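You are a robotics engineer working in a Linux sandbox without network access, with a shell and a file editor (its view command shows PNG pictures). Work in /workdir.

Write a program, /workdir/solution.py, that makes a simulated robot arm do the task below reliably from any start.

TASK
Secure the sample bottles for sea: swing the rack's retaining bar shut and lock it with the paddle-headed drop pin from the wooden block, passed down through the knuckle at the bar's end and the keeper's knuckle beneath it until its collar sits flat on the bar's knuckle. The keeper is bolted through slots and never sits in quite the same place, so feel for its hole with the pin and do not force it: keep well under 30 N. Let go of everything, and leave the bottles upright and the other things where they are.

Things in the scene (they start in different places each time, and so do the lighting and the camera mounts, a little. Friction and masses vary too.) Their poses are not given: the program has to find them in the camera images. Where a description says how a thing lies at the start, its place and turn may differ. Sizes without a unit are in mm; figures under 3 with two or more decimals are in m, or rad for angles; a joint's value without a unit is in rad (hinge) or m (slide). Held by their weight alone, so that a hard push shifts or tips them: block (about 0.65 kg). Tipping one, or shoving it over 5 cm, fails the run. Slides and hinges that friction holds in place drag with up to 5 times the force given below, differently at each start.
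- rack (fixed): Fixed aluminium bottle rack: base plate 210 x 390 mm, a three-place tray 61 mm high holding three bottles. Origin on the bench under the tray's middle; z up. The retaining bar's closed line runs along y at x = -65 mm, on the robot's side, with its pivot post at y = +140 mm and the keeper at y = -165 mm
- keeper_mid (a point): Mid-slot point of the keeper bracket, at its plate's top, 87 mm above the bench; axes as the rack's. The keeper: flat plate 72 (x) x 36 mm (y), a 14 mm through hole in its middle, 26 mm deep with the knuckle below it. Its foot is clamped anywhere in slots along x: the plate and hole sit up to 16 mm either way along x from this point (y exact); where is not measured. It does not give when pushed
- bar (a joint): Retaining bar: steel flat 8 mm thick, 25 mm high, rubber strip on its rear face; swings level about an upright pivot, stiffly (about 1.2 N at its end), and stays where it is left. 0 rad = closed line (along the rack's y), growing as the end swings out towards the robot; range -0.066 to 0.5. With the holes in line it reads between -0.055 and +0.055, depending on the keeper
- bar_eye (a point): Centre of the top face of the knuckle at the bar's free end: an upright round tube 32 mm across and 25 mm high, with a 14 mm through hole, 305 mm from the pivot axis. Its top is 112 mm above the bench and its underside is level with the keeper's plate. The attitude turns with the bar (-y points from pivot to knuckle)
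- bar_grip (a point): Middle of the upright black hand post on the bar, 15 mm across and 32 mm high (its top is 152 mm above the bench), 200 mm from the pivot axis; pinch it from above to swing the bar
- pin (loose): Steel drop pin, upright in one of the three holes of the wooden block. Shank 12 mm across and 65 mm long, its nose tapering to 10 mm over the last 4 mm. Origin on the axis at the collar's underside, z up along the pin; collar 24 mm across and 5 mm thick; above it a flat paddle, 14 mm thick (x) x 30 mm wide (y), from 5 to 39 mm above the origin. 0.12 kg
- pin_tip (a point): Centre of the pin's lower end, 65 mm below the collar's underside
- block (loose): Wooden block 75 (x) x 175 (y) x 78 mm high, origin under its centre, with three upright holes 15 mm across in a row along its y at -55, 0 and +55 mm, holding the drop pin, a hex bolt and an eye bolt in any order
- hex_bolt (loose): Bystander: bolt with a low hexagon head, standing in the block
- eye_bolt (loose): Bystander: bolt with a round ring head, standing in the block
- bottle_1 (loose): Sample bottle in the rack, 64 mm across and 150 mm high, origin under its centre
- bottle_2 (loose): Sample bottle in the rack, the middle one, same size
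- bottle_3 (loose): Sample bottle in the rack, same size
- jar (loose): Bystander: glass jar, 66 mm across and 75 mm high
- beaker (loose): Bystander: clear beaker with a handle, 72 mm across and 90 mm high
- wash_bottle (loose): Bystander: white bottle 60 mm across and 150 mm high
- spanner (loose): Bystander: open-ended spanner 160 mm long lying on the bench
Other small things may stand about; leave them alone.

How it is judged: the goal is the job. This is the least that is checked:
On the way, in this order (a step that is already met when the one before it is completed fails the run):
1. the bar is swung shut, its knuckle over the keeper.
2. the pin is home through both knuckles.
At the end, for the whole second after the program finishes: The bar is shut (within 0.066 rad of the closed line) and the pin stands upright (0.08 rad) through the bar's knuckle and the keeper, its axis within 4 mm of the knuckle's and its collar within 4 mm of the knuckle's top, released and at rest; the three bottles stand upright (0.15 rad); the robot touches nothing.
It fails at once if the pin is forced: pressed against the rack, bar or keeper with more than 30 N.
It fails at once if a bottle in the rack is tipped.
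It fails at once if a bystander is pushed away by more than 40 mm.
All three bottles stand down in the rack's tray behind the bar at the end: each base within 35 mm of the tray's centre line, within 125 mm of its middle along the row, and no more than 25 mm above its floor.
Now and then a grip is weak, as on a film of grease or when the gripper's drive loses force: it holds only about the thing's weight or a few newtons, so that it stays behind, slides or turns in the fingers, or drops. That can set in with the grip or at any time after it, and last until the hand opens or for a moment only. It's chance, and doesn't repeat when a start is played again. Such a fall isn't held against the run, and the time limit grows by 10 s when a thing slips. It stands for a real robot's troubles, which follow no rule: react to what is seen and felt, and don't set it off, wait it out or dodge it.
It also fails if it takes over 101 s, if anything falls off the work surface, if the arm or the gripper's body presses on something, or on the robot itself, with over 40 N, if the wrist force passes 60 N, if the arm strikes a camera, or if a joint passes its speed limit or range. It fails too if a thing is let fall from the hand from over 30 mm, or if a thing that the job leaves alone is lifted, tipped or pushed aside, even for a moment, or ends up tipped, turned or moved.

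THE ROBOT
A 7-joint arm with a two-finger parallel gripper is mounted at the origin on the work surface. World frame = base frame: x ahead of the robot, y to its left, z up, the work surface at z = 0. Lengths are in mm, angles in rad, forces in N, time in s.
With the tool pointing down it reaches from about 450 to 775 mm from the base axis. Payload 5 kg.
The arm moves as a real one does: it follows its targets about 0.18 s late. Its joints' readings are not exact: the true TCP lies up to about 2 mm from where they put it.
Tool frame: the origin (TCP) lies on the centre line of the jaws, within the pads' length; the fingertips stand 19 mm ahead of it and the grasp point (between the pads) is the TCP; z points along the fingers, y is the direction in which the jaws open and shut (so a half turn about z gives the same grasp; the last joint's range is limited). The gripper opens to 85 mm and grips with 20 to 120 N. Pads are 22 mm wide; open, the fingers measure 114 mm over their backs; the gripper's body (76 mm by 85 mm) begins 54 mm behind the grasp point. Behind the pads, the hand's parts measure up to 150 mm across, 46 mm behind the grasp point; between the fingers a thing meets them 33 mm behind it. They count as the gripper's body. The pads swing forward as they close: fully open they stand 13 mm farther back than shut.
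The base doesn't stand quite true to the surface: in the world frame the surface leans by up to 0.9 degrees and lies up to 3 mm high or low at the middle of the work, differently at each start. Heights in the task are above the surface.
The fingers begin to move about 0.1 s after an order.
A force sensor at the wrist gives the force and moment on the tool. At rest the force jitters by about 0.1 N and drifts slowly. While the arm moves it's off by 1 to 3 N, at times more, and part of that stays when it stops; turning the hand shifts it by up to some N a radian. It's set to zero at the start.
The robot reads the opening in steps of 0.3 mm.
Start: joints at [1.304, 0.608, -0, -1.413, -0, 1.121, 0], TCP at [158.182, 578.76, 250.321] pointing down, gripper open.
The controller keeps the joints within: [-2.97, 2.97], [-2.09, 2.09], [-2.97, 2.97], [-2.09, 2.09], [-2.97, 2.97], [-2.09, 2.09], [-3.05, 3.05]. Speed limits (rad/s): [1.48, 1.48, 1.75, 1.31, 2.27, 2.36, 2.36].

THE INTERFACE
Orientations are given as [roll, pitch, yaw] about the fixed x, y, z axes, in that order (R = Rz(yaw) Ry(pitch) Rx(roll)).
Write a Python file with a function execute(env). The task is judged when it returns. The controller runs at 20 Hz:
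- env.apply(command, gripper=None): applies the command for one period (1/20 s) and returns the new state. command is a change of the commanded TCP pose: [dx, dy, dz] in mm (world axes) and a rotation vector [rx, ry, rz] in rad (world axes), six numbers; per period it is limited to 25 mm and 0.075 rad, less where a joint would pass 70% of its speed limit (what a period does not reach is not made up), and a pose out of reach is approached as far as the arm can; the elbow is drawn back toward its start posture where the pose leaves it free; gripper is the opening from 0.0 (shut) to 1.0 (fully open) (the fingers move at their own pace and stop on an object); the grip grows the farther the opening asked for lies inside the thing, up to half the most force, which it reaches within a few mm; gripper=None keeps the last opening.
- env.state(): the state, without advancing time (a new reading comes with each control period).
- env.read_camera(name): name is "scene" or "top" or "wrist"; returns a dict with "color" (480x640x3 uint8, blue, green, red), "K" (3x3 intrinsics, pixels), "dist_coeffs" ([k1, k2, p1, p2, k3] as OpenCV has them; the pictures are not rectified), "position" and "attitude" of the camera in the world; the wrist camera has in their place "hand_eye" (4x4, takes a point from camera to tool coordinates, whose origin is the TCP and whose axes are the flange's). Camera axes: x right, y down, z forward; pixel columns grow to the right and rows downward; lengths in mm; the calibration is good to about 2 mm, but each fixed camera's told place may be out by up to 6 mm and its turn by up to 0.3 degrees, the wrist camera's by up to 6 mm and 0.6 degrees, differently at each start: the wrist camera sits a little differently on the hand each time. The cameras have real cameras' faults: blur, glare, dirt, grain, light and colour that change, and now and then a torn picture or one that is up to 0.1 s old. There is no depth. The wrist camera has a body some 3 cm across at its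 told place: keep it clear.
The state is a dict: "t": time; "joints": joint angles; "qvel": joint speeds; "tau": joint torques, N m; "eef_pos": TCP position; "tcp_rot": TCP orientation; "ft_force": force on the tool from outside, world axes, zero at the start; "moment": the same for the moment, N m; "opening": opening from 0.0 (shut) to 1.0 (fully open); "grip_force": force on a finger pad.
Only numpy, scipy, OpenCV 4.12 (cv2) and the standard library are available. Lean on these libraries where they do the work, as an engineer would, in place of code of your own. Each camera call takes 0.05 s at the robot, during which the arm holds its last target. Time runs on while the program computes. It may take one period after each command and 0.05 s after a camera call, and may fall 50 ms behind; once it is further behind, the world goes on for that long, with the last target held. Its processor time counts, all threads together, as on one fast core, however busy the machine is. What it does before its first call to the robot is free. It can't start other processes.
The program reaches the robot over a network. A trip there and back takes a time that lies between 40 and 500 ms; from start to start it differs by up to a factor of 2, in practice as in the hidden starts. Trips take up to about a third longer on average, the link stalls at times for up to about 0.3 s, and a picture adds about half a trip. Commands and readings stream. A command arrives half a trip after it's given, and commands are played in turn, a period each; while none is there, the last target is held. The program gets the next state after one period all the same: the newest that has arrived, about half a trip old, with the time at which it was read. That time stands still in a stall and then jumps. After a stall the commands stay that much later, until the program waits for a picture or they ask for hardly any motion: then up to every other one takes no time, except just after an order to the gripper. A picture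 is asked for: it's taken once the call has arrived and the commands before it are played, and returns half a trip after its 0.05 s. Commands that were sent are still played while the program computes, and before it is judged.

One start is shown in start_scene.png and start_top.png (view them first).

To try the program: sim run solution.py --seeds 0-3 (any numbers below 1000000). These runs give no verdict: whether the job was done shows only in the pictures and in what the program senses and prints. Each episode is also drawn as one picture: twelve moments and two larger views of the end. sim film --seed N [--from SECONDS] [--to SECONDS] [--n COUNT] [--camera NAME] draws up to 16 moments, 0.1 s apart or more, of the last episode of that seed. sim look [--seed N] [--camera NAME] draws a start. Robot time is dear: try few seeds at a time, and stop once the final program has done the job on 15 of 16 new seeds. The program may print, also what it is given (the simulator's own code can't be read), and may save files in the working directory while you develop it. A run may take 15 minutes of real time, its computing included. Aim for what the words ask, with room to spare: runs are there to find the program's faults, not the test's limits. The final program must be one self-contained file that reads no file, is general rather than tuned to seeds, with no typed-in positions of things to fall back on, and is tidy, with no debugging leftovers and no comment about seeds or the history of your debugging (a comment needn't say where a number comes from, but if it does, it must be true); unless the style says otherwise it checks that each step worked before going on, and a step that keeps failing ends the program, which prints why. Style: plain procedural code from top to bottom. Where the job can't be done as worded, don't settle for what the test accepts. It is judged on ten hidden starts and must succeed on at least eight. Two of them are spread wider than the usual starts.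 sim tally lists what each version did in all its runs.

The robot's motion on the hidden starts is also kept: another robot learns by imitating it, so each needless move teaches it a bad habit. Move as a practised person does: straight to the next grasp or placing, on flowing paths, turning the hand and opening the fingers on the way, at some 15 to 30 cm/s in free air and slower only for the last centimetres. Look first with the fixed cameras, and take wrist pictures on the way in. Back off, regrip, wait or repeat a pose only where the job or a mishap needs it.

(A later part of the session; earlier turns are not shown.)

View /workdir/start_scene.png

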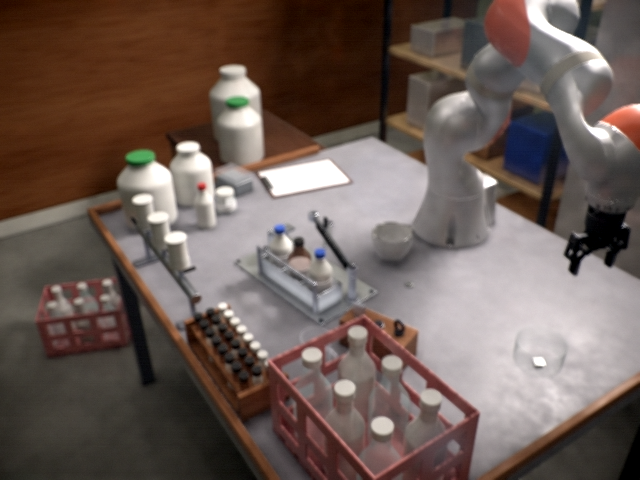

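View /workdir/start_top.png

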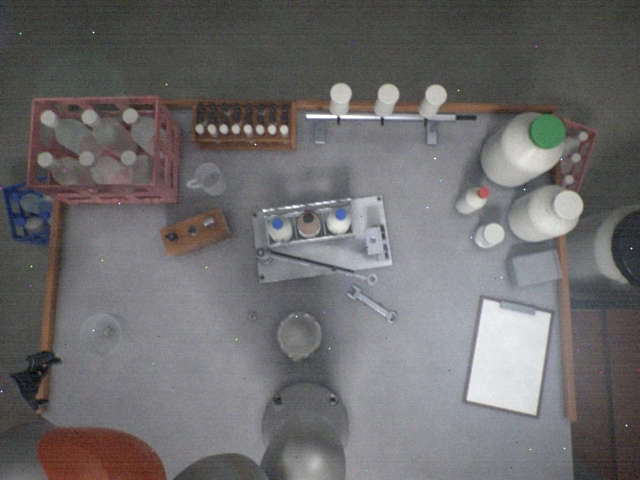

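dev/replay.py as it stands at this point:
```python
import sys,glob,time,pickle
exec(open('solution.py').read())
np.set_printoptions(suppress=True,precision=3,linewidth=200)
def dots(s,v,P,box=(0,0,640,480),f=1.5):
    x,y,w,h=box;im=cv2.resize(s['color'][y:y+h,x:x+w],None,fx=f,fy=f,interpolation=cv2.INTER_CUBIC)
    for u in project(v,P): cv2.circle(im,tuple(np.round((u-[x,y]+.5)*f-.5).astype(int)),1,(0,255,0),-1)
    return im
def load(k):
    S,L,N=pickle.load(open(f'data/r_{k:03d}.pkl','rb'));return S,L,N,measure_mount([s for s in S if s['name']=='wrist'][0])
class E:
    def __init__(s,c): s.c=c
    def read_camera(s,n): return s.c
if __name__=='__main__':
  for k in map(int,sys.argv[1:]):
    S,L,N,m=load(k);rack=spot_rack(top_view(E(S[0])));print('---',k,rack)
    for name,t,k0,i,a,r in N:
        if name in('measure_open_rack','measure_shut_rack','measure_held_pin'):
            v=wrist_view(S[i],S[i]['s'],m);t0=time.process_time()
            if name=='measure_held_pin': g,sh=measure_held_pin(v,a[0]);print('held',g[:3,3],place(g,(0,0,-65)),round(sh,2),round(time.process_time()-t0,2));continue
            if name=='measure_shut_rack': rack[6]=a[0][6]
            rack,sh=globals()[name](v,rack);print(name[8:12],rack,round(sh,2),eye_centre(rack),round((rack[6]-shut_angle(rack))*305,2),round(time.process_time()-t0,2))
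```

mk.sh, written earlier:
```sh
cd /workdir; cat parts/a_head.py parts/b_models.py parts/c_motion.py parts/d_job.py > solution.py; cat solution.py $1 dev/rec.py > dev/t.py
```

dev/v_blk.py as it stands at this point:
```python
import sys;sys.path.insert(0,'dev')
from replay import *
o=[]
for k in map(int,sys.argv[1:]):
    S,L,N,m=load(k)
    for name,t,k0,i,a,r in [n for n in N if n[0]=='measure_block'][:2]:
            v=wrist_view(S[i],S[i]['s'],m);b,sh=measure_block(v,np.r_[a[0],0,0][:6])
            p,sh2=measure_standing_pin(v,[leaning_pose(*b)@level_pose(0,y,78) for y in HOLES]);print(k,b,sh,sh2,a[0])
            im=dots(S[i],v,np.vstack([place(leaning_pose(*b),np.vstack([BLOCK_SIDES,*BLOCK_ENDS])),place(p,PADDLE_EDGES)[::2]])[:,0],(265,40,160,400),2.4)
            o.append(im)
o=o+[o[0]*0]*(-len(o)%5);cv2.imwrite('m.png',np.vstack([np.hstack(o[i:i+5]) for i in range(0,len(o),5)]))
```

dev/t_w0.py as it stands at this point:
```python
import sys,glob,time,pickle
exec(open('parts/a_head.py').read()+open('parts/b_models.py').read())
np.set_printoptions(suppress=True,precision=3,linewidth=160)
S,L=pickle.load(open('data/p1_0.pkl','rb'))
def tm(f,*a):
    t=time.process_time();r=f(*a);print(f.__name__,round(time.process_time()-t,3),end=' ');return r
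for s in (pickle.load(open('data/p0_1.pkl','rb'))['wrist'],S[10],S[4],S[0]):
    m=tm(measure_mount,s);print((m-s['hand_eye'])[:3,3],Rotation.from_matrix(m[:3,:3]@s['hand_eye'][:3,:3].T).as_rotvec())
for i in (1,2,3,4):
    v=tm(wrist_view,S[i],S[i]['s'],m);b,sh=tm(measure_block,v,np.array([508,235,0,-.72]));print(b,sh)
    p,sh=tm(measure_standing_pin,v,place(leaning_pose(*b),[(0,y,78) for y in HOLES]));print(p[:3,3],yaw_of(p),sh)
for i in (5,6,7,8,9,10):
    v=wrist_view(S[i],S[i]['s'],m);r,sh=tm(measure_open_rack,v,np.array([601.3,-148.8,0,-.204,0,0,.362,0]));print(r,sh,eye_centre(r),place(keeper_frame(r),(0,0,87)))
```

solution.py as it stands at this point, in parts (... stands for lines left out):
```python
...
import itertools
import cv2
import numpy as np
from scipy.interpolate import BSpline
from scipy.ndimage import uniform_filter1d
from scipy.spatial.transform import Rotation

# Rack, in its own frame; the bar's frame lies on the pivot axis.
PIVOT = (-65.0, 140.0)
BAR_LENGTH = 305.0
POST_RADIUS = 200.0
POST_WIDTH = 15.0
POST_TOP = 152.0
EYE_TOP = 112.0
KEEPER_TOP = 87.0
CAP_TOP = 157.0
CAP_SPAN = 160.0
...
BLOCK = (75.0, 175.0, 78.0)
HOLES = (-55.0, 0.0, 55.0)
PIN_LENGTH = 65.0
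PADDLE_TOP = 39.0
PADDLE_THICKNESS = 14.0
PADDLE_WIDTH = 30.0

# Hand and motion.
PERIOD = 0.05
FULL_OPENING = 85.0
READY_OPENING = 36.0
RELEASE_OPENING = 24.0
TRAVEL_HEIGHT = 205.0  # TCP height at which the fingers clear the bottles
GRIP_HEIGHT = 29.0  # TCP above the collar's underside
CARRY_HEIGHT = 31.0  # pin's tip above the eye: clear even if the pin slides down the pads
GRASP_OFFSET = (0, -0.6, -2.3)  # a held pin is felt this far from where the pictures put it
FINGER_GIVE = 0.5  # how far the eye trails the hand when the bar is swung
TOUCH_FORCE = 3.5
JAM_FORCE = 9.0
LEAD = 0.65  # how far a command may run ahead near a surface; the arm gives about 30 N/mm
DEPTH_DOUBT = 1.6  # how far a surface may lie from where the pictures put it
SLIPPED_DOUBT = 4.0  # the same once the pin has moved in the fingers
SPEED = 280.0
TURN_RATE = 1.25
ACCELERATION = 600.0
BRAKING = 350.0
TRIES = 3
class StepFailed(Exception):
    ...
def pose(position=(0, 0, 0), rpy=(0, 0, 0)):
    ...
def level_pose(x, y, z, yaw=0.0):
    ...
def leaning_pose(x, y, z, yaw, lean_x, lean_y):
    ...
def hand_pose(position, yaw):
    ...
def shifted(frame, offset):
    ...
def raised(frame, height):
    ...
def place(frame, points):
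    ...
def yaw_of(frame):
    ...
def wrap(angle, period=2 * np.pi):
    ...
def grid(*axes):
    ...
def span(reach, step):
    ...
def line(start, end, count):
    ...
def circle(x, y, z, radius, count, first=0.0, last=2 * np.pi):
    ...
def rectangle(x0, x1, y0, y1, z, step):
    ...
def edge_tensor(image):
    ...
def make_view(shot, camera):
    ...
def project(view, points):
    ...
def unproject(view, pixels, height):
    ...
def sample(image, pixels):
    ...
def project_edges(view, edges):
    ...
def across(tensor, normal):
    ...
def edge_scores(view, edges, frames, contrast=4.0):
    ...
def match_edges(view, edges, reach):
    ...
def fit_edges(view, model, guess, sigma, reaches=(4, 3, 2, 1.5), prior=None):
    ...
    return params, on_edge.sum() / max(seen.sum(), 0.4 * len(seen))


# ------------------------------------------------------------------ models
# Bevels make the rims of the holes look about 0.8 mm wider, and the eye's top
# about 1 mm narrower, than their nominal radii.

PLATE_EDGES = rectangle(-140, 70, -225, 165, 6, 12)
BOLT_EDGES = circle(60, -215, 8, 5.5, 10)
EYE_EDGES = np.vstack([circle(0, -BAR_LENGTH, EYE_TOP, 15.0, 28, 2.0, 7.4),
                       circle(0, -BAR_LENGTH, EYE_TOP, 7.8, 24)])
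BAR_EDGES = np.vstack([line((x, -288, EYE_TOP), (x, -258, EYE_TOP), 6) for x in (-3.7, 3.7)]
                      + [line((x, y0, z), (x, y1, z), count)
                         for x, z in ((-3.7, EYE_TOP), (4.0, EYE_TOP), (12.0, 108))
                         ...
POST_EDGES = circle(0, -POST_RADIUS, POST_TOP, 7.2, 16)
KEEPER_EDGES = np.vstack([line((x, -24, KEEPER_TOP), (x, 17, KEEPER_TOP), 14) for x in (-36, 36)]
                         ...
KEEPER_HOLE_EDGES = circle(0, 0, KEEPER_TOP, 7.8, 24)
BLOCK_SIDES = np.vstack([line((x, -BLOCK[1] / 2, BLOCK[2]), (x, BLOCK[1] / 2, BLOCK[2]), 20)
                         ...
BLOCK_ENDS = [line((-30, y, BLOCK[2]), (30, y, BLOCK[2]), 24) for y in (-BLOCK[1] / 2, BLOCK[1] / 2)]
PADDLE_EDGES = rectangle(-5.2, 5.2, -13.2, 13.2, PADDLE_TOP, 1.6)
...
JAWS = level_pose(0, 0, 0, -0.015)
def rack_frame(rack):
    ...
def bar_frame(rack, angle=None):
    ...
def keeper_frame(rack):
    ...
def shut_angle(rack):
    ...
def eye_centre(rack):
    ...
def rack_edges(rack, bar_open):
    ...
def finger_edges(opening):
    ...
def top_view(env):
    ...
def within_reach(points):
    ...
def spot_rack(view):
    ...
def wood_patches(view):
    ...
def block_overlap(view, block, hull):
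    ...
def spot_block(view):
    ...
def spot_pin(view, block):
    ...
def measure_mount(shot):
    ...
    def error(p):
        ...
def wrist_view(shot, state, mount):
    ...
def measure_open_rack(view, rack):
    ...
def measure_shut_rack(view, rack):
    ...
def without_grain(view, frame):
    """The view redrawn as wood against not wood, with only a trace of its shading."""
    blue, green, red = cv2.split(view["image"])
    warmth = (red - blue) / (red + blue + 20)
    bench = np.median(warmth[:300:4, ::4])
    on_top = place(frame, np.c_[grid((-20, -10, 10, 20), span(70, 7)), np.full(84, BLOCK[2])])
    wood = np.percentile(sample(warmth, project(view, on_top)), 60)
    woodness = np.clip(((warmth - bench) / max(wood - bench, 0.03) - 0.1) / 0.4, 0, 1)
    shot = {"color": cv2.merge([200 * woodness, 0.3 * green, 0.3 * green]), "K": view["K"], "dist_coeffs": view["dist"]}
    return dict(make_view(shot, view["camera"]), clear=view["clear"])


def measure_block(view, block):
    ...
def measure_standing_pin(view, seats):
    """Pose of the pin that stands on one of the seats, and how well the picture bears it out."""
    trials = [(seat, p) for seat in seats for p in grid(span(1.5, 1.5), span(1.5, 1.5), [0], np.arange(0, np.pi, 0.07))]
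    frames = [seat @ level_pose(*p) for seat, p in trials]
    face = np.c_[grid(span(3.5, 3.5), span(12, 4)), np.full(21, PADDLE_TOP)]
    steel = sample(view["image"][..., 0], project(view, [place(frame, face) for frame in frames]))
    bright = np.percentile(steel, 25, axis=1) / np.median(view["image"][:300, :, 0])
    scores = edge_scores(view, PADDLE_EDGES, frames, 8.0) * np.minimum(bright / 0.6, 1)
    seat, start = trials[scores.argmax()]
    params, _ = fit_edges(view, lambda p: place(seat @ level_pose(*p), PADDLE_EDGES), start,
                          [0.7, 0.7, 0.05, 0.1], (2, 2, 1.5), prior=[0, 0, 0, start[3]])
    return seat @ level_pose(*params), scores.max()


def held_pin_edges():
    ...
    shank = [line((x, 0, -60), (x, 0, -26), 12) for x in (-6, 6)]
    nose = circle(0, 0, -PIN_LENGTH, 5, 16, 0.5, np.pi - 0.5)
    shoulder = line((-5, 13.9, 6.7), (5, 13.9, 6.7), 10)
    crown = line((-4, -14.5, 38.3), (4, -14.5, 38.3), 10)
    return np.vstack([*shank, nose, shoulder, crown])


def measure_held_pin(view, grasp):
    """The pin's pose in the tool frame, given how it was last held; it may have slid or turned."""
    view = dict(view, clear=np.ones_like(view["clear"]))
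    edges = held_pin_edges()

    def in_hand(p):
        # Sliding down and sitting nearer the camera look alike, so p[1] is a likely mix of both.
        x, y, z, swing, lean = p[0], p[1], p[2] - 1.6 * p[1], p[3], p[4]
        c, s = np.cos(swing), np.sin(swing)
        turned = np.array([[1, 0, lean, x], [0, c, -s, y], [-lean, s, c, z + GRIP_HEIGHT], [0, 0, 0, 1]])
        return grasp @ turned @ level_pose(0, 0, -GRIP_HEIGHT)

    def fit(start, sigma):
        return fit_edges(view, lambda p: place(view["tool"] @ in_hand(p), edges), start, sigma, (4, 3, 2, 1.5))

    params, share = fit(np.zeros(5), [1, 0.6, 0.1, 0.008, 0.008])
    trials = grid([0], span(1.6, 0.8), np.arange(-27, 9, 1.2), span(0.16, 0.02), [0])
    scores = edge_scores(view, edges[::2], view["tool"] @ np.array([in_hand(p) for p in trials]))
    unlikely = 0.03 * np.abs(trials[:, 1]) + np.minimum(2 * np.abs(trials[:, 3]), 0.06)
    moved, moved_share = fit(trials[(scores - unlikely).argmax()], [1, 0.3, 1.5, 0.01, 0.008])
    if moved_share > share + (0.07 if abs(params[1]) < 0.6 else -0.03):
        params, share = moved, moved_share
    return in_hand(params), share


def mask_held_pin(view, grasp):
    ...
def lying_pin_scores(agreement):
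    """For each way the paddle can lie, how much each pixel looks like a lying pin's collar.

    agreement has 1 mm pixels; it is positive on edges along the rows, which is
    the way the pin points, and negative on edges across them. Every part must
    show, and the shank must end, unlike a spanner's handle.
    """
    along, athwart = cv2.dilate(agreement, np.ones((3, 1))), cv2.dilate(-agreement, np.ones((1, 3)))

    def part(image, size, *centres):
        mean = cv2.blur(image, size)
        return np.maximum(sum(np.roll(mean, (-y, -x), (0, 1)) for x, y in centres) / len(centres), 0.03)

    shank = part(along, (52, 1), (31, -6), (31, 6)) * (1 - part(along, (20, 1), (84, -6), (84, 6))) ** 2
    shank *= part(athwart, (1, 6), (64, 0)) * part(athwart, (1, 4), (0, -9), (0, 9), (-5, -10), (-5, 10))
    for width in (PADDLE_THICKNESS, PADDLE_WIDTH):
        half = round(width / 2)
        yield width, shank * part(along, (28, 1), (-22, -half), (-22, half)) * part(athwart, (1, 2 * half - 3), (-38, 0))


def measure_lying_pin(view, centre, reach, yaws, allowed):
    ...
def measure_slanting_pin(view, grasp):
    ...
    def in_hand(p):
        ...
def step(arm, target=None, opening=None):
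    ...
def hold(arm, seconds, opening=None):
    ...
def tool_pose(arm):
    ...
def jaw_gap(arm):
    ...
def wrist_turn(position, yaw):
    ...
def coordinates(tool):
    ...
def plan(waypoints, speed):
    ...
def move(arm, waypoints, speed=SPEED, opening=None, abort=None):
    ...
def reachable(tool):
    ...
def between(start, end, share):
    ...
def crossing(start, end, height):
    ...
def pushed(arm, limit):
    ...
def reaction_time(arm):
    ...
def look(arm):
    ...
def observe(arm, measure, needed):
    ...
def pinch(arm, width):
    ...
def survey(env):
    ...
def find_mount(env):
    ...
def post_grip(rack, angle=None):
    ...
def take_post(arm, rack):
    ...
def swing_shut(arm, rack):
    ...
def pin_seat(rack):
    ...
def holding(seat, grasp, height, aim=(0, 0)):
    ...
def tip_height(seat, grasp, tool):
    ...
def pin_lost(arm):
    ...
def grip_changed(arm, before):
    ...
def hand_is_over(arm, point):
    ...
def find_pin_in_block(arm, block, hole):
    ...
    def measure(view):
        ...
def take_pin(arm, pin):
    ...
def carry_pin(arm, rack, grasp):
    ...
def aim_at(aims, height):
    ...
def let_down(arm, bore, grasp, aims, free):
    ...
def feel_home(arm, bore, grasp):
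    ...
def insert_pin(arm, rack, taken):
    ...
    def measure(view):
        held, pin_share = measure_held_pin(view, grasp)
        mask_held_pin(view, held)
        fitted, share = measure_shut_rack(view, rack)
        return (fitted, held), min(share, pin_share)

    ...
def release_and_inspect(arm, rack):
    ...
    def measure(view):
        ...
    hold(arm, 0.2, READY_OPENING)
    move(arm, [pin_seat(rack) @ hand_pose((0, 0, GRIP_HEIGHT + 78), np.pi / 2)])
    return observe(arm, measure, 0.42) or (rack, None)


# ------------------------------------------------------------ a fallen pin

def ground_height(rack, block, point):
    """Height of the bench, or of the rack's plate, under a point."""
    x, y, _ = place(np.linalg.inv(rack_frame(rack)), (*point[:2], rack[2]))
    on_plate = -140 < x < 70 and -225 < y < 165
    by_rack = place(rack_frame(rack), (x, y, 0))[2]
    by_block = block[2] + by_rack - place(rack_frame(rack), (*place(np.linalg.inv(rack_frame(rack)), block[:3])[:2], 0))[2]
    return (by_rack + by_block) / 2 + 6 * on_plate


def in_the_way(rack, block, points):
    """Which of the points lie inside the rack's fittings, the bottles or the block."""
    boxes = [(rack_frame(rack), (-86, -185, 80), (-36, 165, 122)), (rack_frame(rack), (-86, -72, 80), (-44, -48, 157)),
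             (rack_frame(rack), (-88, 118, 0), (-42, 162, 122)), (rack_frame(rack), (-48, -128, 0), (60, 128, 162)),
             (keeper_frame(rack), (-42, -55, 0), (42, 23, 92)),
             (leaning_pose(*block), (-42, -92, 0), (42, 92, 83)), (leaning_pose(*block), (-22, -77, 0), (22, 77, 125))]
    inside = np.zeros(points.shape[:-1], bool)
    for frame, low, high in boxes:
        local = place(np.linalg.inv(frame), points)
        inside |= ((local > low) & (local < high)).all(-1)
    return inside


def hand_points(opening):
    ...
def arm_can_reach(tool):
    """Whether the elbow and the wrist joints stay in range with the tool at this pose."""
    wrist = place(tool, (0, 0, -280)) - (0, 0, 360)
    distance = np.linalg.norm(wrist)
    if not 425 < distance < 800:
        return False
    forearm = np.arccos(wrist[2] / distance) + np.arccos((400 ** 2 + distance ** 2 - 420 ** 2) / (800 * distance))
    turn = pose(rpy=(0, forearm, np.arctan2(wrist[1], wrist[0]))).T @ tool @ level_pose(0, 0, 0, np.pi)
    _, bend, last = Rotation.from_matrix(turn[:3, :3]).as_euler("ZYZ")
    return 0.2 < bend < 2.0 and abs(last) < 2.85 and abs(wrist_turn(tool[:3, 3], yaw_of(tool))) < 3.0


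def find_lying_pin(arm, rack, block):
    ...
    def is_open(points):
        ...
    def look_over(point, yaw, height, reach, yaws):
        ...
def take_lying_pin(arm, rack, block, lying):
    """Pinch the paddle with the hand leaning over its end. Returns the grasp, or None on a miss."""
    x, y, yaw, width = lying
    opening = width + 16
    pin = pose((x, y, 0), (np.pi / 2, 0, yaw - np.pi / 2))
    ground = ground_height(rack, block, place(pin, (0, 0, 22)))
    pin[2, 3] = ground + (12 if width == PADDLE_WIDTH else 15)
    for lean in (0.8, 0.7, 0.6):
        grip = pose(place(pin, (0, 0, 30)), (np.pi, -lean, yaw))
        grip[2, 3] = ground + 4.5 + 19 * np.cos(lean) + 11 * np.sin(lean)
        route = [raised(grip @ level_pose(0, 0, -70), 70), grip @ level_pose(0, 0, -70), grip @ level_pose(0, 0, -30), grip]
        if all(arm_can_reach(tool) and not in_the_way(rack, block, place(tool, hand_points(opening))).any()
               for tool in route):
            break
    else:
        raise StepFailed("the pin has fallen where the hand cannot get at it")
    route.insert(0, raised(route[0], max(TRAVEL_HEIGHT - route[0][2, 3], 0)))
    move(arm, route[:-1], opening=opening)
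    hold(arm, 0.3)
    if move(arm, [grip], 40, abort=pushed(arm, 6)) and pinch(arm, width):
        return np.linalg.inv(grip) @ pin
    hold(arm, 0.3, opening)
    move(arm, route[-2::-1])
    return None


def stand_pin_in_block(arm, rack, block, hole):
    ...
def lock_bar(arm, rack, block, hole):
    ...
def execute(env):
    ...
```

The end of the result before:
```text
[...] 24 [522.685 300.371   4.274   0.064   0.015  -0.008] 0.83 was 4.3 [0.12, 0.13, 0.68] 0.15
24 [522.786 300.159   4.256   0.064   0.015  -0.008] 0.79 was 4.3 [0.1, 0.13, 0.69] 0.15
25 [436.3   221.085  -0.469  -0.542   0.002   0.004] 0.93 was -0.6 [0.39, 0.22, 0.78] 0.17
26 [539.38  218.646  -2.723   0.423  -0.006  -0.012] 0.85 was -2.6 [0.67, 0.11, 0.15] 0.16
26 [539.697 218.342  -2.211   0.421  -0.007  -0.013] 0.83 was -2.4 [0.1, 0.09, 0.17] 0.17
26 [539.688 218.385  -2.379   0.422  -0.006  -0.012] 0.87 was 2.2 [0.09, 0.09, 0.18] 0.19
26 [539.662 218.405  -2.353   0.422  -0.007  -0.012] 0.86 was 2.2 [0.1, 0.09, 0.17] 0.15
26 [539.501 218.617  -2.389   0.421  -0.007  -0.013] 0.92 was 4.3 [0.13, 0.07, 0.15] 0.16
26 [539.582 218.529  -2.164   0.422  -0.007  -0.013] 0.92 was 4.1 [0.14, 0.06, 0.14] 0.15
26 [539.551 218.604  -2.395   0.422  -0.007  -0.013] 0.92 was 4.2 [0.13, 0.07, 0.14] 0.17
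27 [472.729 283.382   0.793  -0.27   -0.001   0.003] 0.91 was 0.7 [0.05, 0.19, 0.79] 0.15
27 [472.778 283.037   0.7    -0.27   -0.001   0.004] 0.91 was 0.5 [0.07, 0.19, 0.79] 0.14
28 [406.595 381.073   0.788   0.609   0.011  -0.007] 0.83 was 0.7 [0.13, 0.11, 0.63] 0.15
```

```bash
cd /workdir && sed -i 's/(265,40,160,400),2.4/(235,0,200,440),1.9/' dev/v_blk.py && python3 dev/v_blk.py 5 8 9 4 11 && python3 - <<'E'
import sys;sys.path.insert(0,'dev')
from replay import *
for k in (5,8,9,4,11,17,12,13,14,15,16):
    S,L,N,m=load(k)
    b=[n for n in N if n[0]=='measure_block'][0];h=[n for n in N if n[0]=='measure_held_pin']
    print(k,b[4][0],b[5][0][:4],h[0][5][0][:3,3] if h else None)
E
```

View /workdir/m.png

```text
5 [417.881 417.112  -4.794   0.736  -0.     -0.   ] 0.9375 0.6855659824305 [419.761 417.402   0.      0.742]
8 [420.563 415.956   1.166   0.734   0.002   0.005] 0.7721518987341772 0.6445742528897608 [419.771 417.398   1.904   0.742   0.002   0.005]
9 [542.441 198.254   2.244  -0.634   0.007   0.006] 0.75 0.7487140023089854 [540.461 194.829   1.822  -0.613   0.008   0.005]
4 [542.71  197.769   1.74   -0.633  -0.001   0.001] 0.7878787878787878 0.7826141608415741 [540.452 194.843   0.     -0.613]
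11 [522.734 300.337   4.23    0.064   0.015  -0.008] 0.8414634146341463 0.6697202325223931 [524.011 301.953   3.366   0.05    0.015  -0.008]
5 [419.761 417.402   0.      0.742] [418.832 417.454  -4.219   0.722] [-0.695  0.368 33.365]
8 [419.771 417.398   1.904   0.742   0.002   0.005] [420.546 415.946   1.237   0.734] [ 0.677  0.096 29.03 ]
9 [540.461 194.829   1.822  -0.613   0.008   0.005] [542.416 198.344   2.376  -0.635] [-0.605 -0.142 31.643]
4 [540.452 194.843   0.     -0.613] [541.673 194.268  -1.957  -0.623] [-0.012 -0.275 33.979]
11 [524.011 301.953   3.366   0.05    0.015  -0.008] [522.743 300.334   4.194   0.064] [-0.902  0.063 31.269]
17 [405.483 388.11   -3.114   0.612   0.01   -0.007] [406.63  381.052   0.826   0.609] [-0.039  0.096 31.345]
12 [440.153 222.882  -1.795  -0.554   0.002   0.004] [436.276 221.115  -0.513  -0.542] [-0.684  0.125 31.339]
13 [447.712 342.034  -7.188   0.281  -0.007   0.004] [437.787 340.698  -3.719   0.269] [-0.912 -0.082 31.303]
14 [480.043 292.352  -3.466  -0.271   0.      0.004] [472.672 283.392   0.739  -0.27 ] [-0.526 -0.294 31.336]
15 [536.129 226.898  -4.674   0.437  -0.007  -0.012] [539.532 218.588  -2.482   0.421] [-0.915 -0.259 31.277]
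16 [484.362 392.339  -5.581   0.03   -0.006  -0.018] [484.846 388.422  -3.195   0.02 ] [-0.721  0.091 31.335]
```

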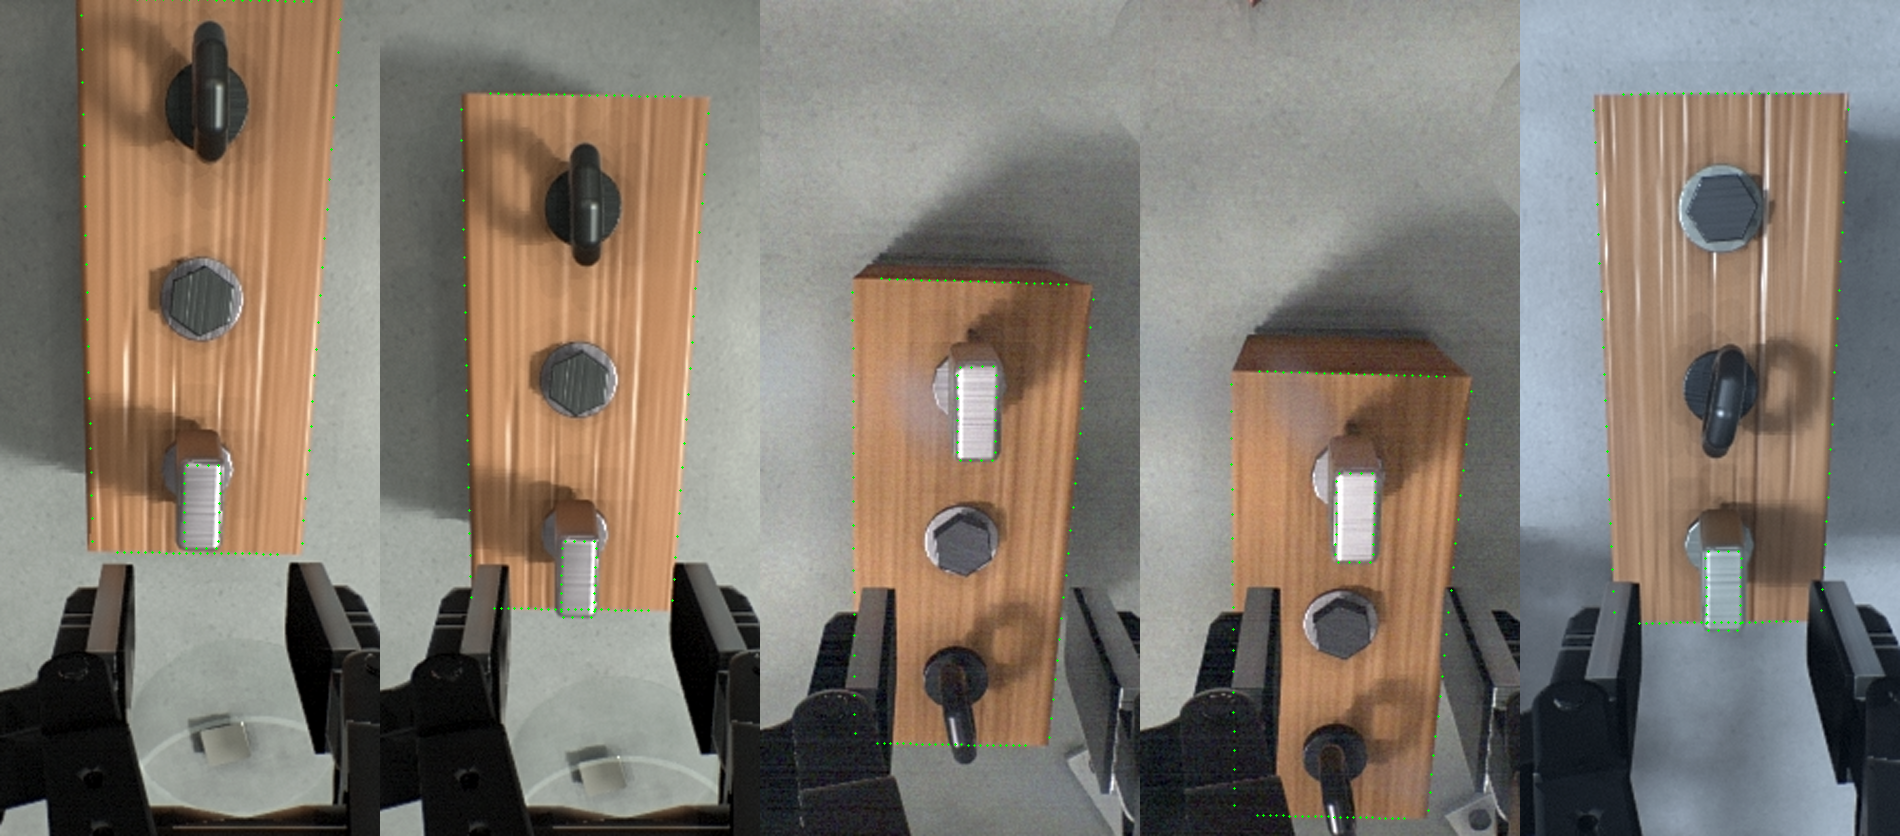

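```bash
cd /workdir && python3 - <<'E'
s=open('parts/d_job.py').read()
i=s.index('def ground_height');j=s.index('def in_the_way')
s=s[:i]+'''def ground_height(rack, block, point):
    """Height of the bench, or of the rack's plate, under a point."""
    to_rack = np.linalg.inv(rack_frame(rack))
    x, y, _ = place(to_rack, (*point[:2], rack[2]))
    bench = place(to_rack, block[:3])[2] / 2  # midway between the rack's base and the block's
    on_plate = PLATE[0] < x < PLATE[1] and PLATE[2] < y < PLATE[3]
    return place(rack_frame(rack), (x, y, bench + PLATE_TOP * on_plate))[2]


'''+s[j:]
s=s.replace('''    boxes = [(rack_frame(rack), (-86, -185, 80), (-36, 165, 122)), (rack_frame(rack), (-86, -72, 80), (-44, -48, 157)),
             (rack_frame(rack), (-88, 118, 0), (-42, 162, 122)), (rack_frame(rack), (-48, -128, 0), (60, 128, 162)),
             (keeper_frame(rack), (-42, -55, 0), (42, 23, 92)),
             (leaning_pose(*block), (-42, -92, 0), (42, 92, 83)), (leaning_pose(*block), (-22, -77, 0), (22, 77, 125))]
''','''    boxes = [(rack_frame(rack), (-86, -185, 80), (-36, 165, 122)),  # bar
             (rack_frame(rack), (-86, -72, 80), (-44, -48, 157)),  # hand post
             (rack_frame(rack), (-88, 118, 0), (-42, 162, 122)),  # pivot post
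             (rack_frame(rack), (-48, -128, 0), (60, 128, 162)),  # tray and bottles
             (keeper_frame(rack), (-42, -55, 0), (42, 23, 92)),  # keeper
             (leaning_pose(*block), (-42, -92, 0), (42, 92, 83)),  # block
             (leaning_pose(*block), (-22, -77, 0), (22, 77, 125))]  # bolts
''')
s=s.replace('''    wrist = place(tool, (0, 0, -280)) - (0, 0, 360)
    distance = np.linalg.norm(wrist)
    if not 425 < distance < 800:
        return False
    forearm = np.arccos(wrist[2] / distance) + np.arccos((400 ** 2 + distance ** 2 - 420 ** 2) / (800 * distance))
    turn = pose(rpy=(0, forearm, np.arctan2(wrist[1], wrist[0]))).T @ tool @ level_pose(0, 0, 0, np.pi)
''','''    wrist = place(tool, (0, 0, -WRIST_TO_TCP)) - (0, 0, SHOULDER_HEIGHT)
    distance = np.linalg.norm(wrist)
    if not 420 < distance < 800:
        return False
    at_wrist = np.arccos((FOREARM ** 2 + distance ** 2 - UPPER_ARM ** 2) / (2 * FOREARM * distance))
    forearm = pose(rpy=(0, np.arccos(wrist[2] / distance) + at_wrist, np.arctan2(wrist[1], wrist[0])))
    turn = forearm.T @ tool @ level_pose(0, 0, 0, np.pi)
''')
s=s.replace('''        route = [raised(grip @ level_pose(0, 0, -70), 70), grip @ level_pose(0, 0, -70), grip @ level_pose(0, 0, -30), grip]
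''','''        back = grip @ level_pose(0, 0, -70)
        route = [raised(back, 70), back, grip @ level_pose(0, 0, -30), grip]
''')
open('parts/d_job.py','w').write(s)
s=open('parts/a_head.py').read()
s=s.replace('''PIVOT = (-65.0, 140.0)
''','''PLATE = (-140.0, 70.0, -225.0, 165.0)  # from x to x, from y to y
PLATE_TOP = 6.0
PIVOT = (-65.0, 140.0)
''').replace('''# Hand and motion.
''','''# Arm, hand and motion.
SHOULDER_HEIGHT = 360.0
UPPER_ARM = 420.0
FOREARM = 400.0
WRIST_TO_TCP = 280.0
''')
open('parts/a_head.py','w').write(s)
s=open('parts/b_models.py').read()
s=s.replace('rectangle(-140, 70, -225, 165, 6, 12)','rectangle(*PLATE, PLATE_TOP, 12)')
s=s.replace('''    for width in (PADDLE_THICKNESS, PADDLE_WIDTH):
        half = round(width / 2)
        yield width, shank * part(along, (28, 1), (-22, -half), (-22, half)) * part(athwart, (1, 2 * half - 3), (-38, 0))
''','''    for width in (PADDLE_THICKNESS, PADDLE_WIDTH):
        half = round(width / 2)
        paddle = part(along, (28, 1), (-22, -half), (-22, half)) * part(athwart, (1, 2 * half - 3), (-38, 0))
        yield width, shank * paddle
''')
s=s.replace('''    trials = [(seat, p) for seat in seats for p in grid(span(1.5, 1.5), span(1.5, 1.5), [0], np.arange(0, np.pi, 0.07))]
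''','''    trials = list(itertools.product(seats, grid(span(1.5, 1.5), span(1.5, 1.5), [0], np.arange(0, np.pi, 0.07))))
''')
s=s.replace('''    shot = {"color": cv2.merge([200 * woodness, 0.3 * green, 0.3 * green]), "K": view["K"], "dist_coeffs": view["dist"]}
''','''    redrawn = cv2.merge([200 * woodness, 0.3 * green, 0.3 * green])
    shot = {"color": redrawn, "K": view["K"], "dist_coeffs": view["dist"]}
''')
open('parts/b_models.py','w').write(s)
E
sh dev/mk.sh; awk 'length>120{print FILENAME": "FNR": "length}' solution.py; python3 -m pyflakes solution.py 2>&1 | head; python3 - <<'E'
import re,ast
s=open('solution.py').read();t=ast.parse(s)
names=[n.name for n in t.body if isinstance(n,(ast.FunctionDef,ast.ClassDef))]+[x.id for n in t.body if isinstance(n,ast.Assign) for x in n.targets]
print([n for n in names if len(re.findall(r'\b'+n+r'\b',s))<2]);print(len(s.splitlines()))
for f in [n for n in t.body if isinstance(n,ast.FunctionDef)]:
    st={n.id for n in ast.walk(f) if isinstance(n,ast.Name) and isinstance(n.ctx,ast.Store)}|{a.arg for a in f.args.args}
    ld={n.id for n in ast.walk(f) if isinstance(n,ast.Name) and isinstance(n.ctx,ast.Load)}
    if st-ld-{'_'}: print(f.name,st-ld)
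E
grep -n '\S$' solution.py | grep -n -i 'seed\|debug'; ls -t pics | head -6
```

```text
['execute']
1208
film_38_15.png
film_38_14.png
film_38_8.png
film_38_7.png
part_0_14.png
film_34_15.png
```

View /workdir/pics/film_38_14.png

```bash
cd /workdir && sim run solution.py --seeds 100-103
```

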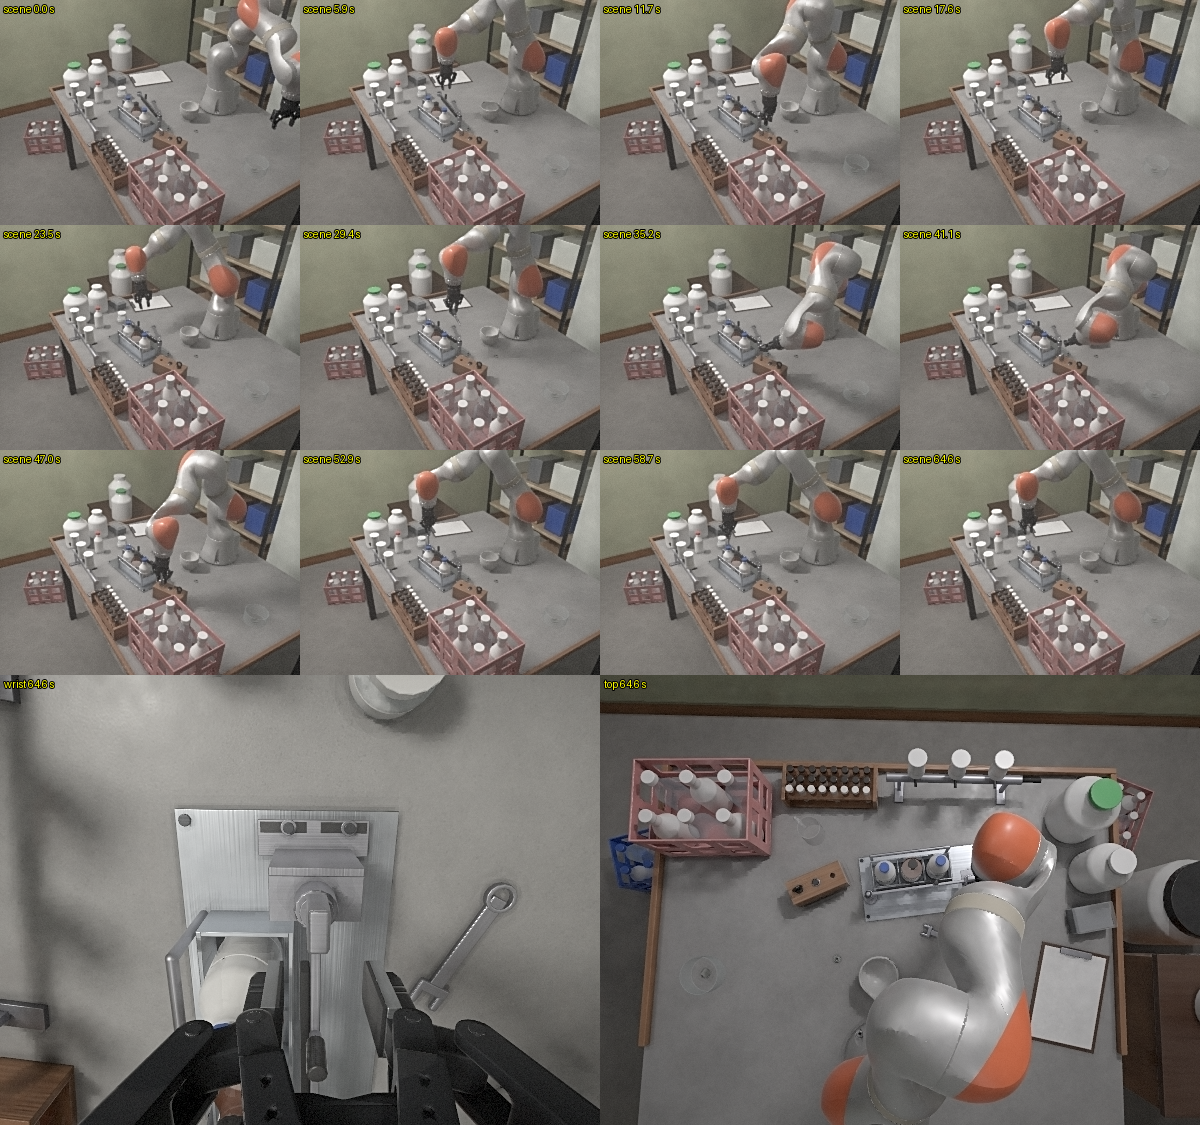

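```text
seed 100: ran (27.91 s, 0.47 s of it while the program computed)
  peaks (forces smoothed over 0.04 s; joint_speed as a share of its limit): {'wrist_N': 12.37, 'joint_speed': 0.4}
  printed:
    The bar is shut and the pin is home.
seed 101: ran (29.67 s, 0.53 s of it while the program computed)
  peaks (forces smoothed over 0.04 s; joint_speed as a share of its limit): {'wrist_N': 42.88, 'joint_speed': 0.34}
  printed:
    The bar is shut and the pin is home.
seed 102: ran (29.27 s, 0.45 s of it while the program computed)
  peaks (forces smoothed over 0.04 s; joint_speed as a share of its limit): {'wrist_N': 12.88, 'joint_speed': 0.4}
  printed:
    The bar is shut and the pin is home.
seed 103: ran (31.97 s, 0.57 s of it while the program computed)
  peaks (forces smoothed over 0.04 s; joint_speed as a share of its limit): {'wrist_N': 14.46, 'joint_speed': 0.37}
  printed:
    The bar is shut and the pin is home.
seed 100 drawn, picture: /workdir/pics/film_42_100.png
seed 101 drawn, picture: /workdir/pics/film_42_101.png
seed 102 drawn, picture: /workdir/pics/film_42_102.png
seed 103 drawn, picture: /workdir/pics/film_42_103.png
4 run
```

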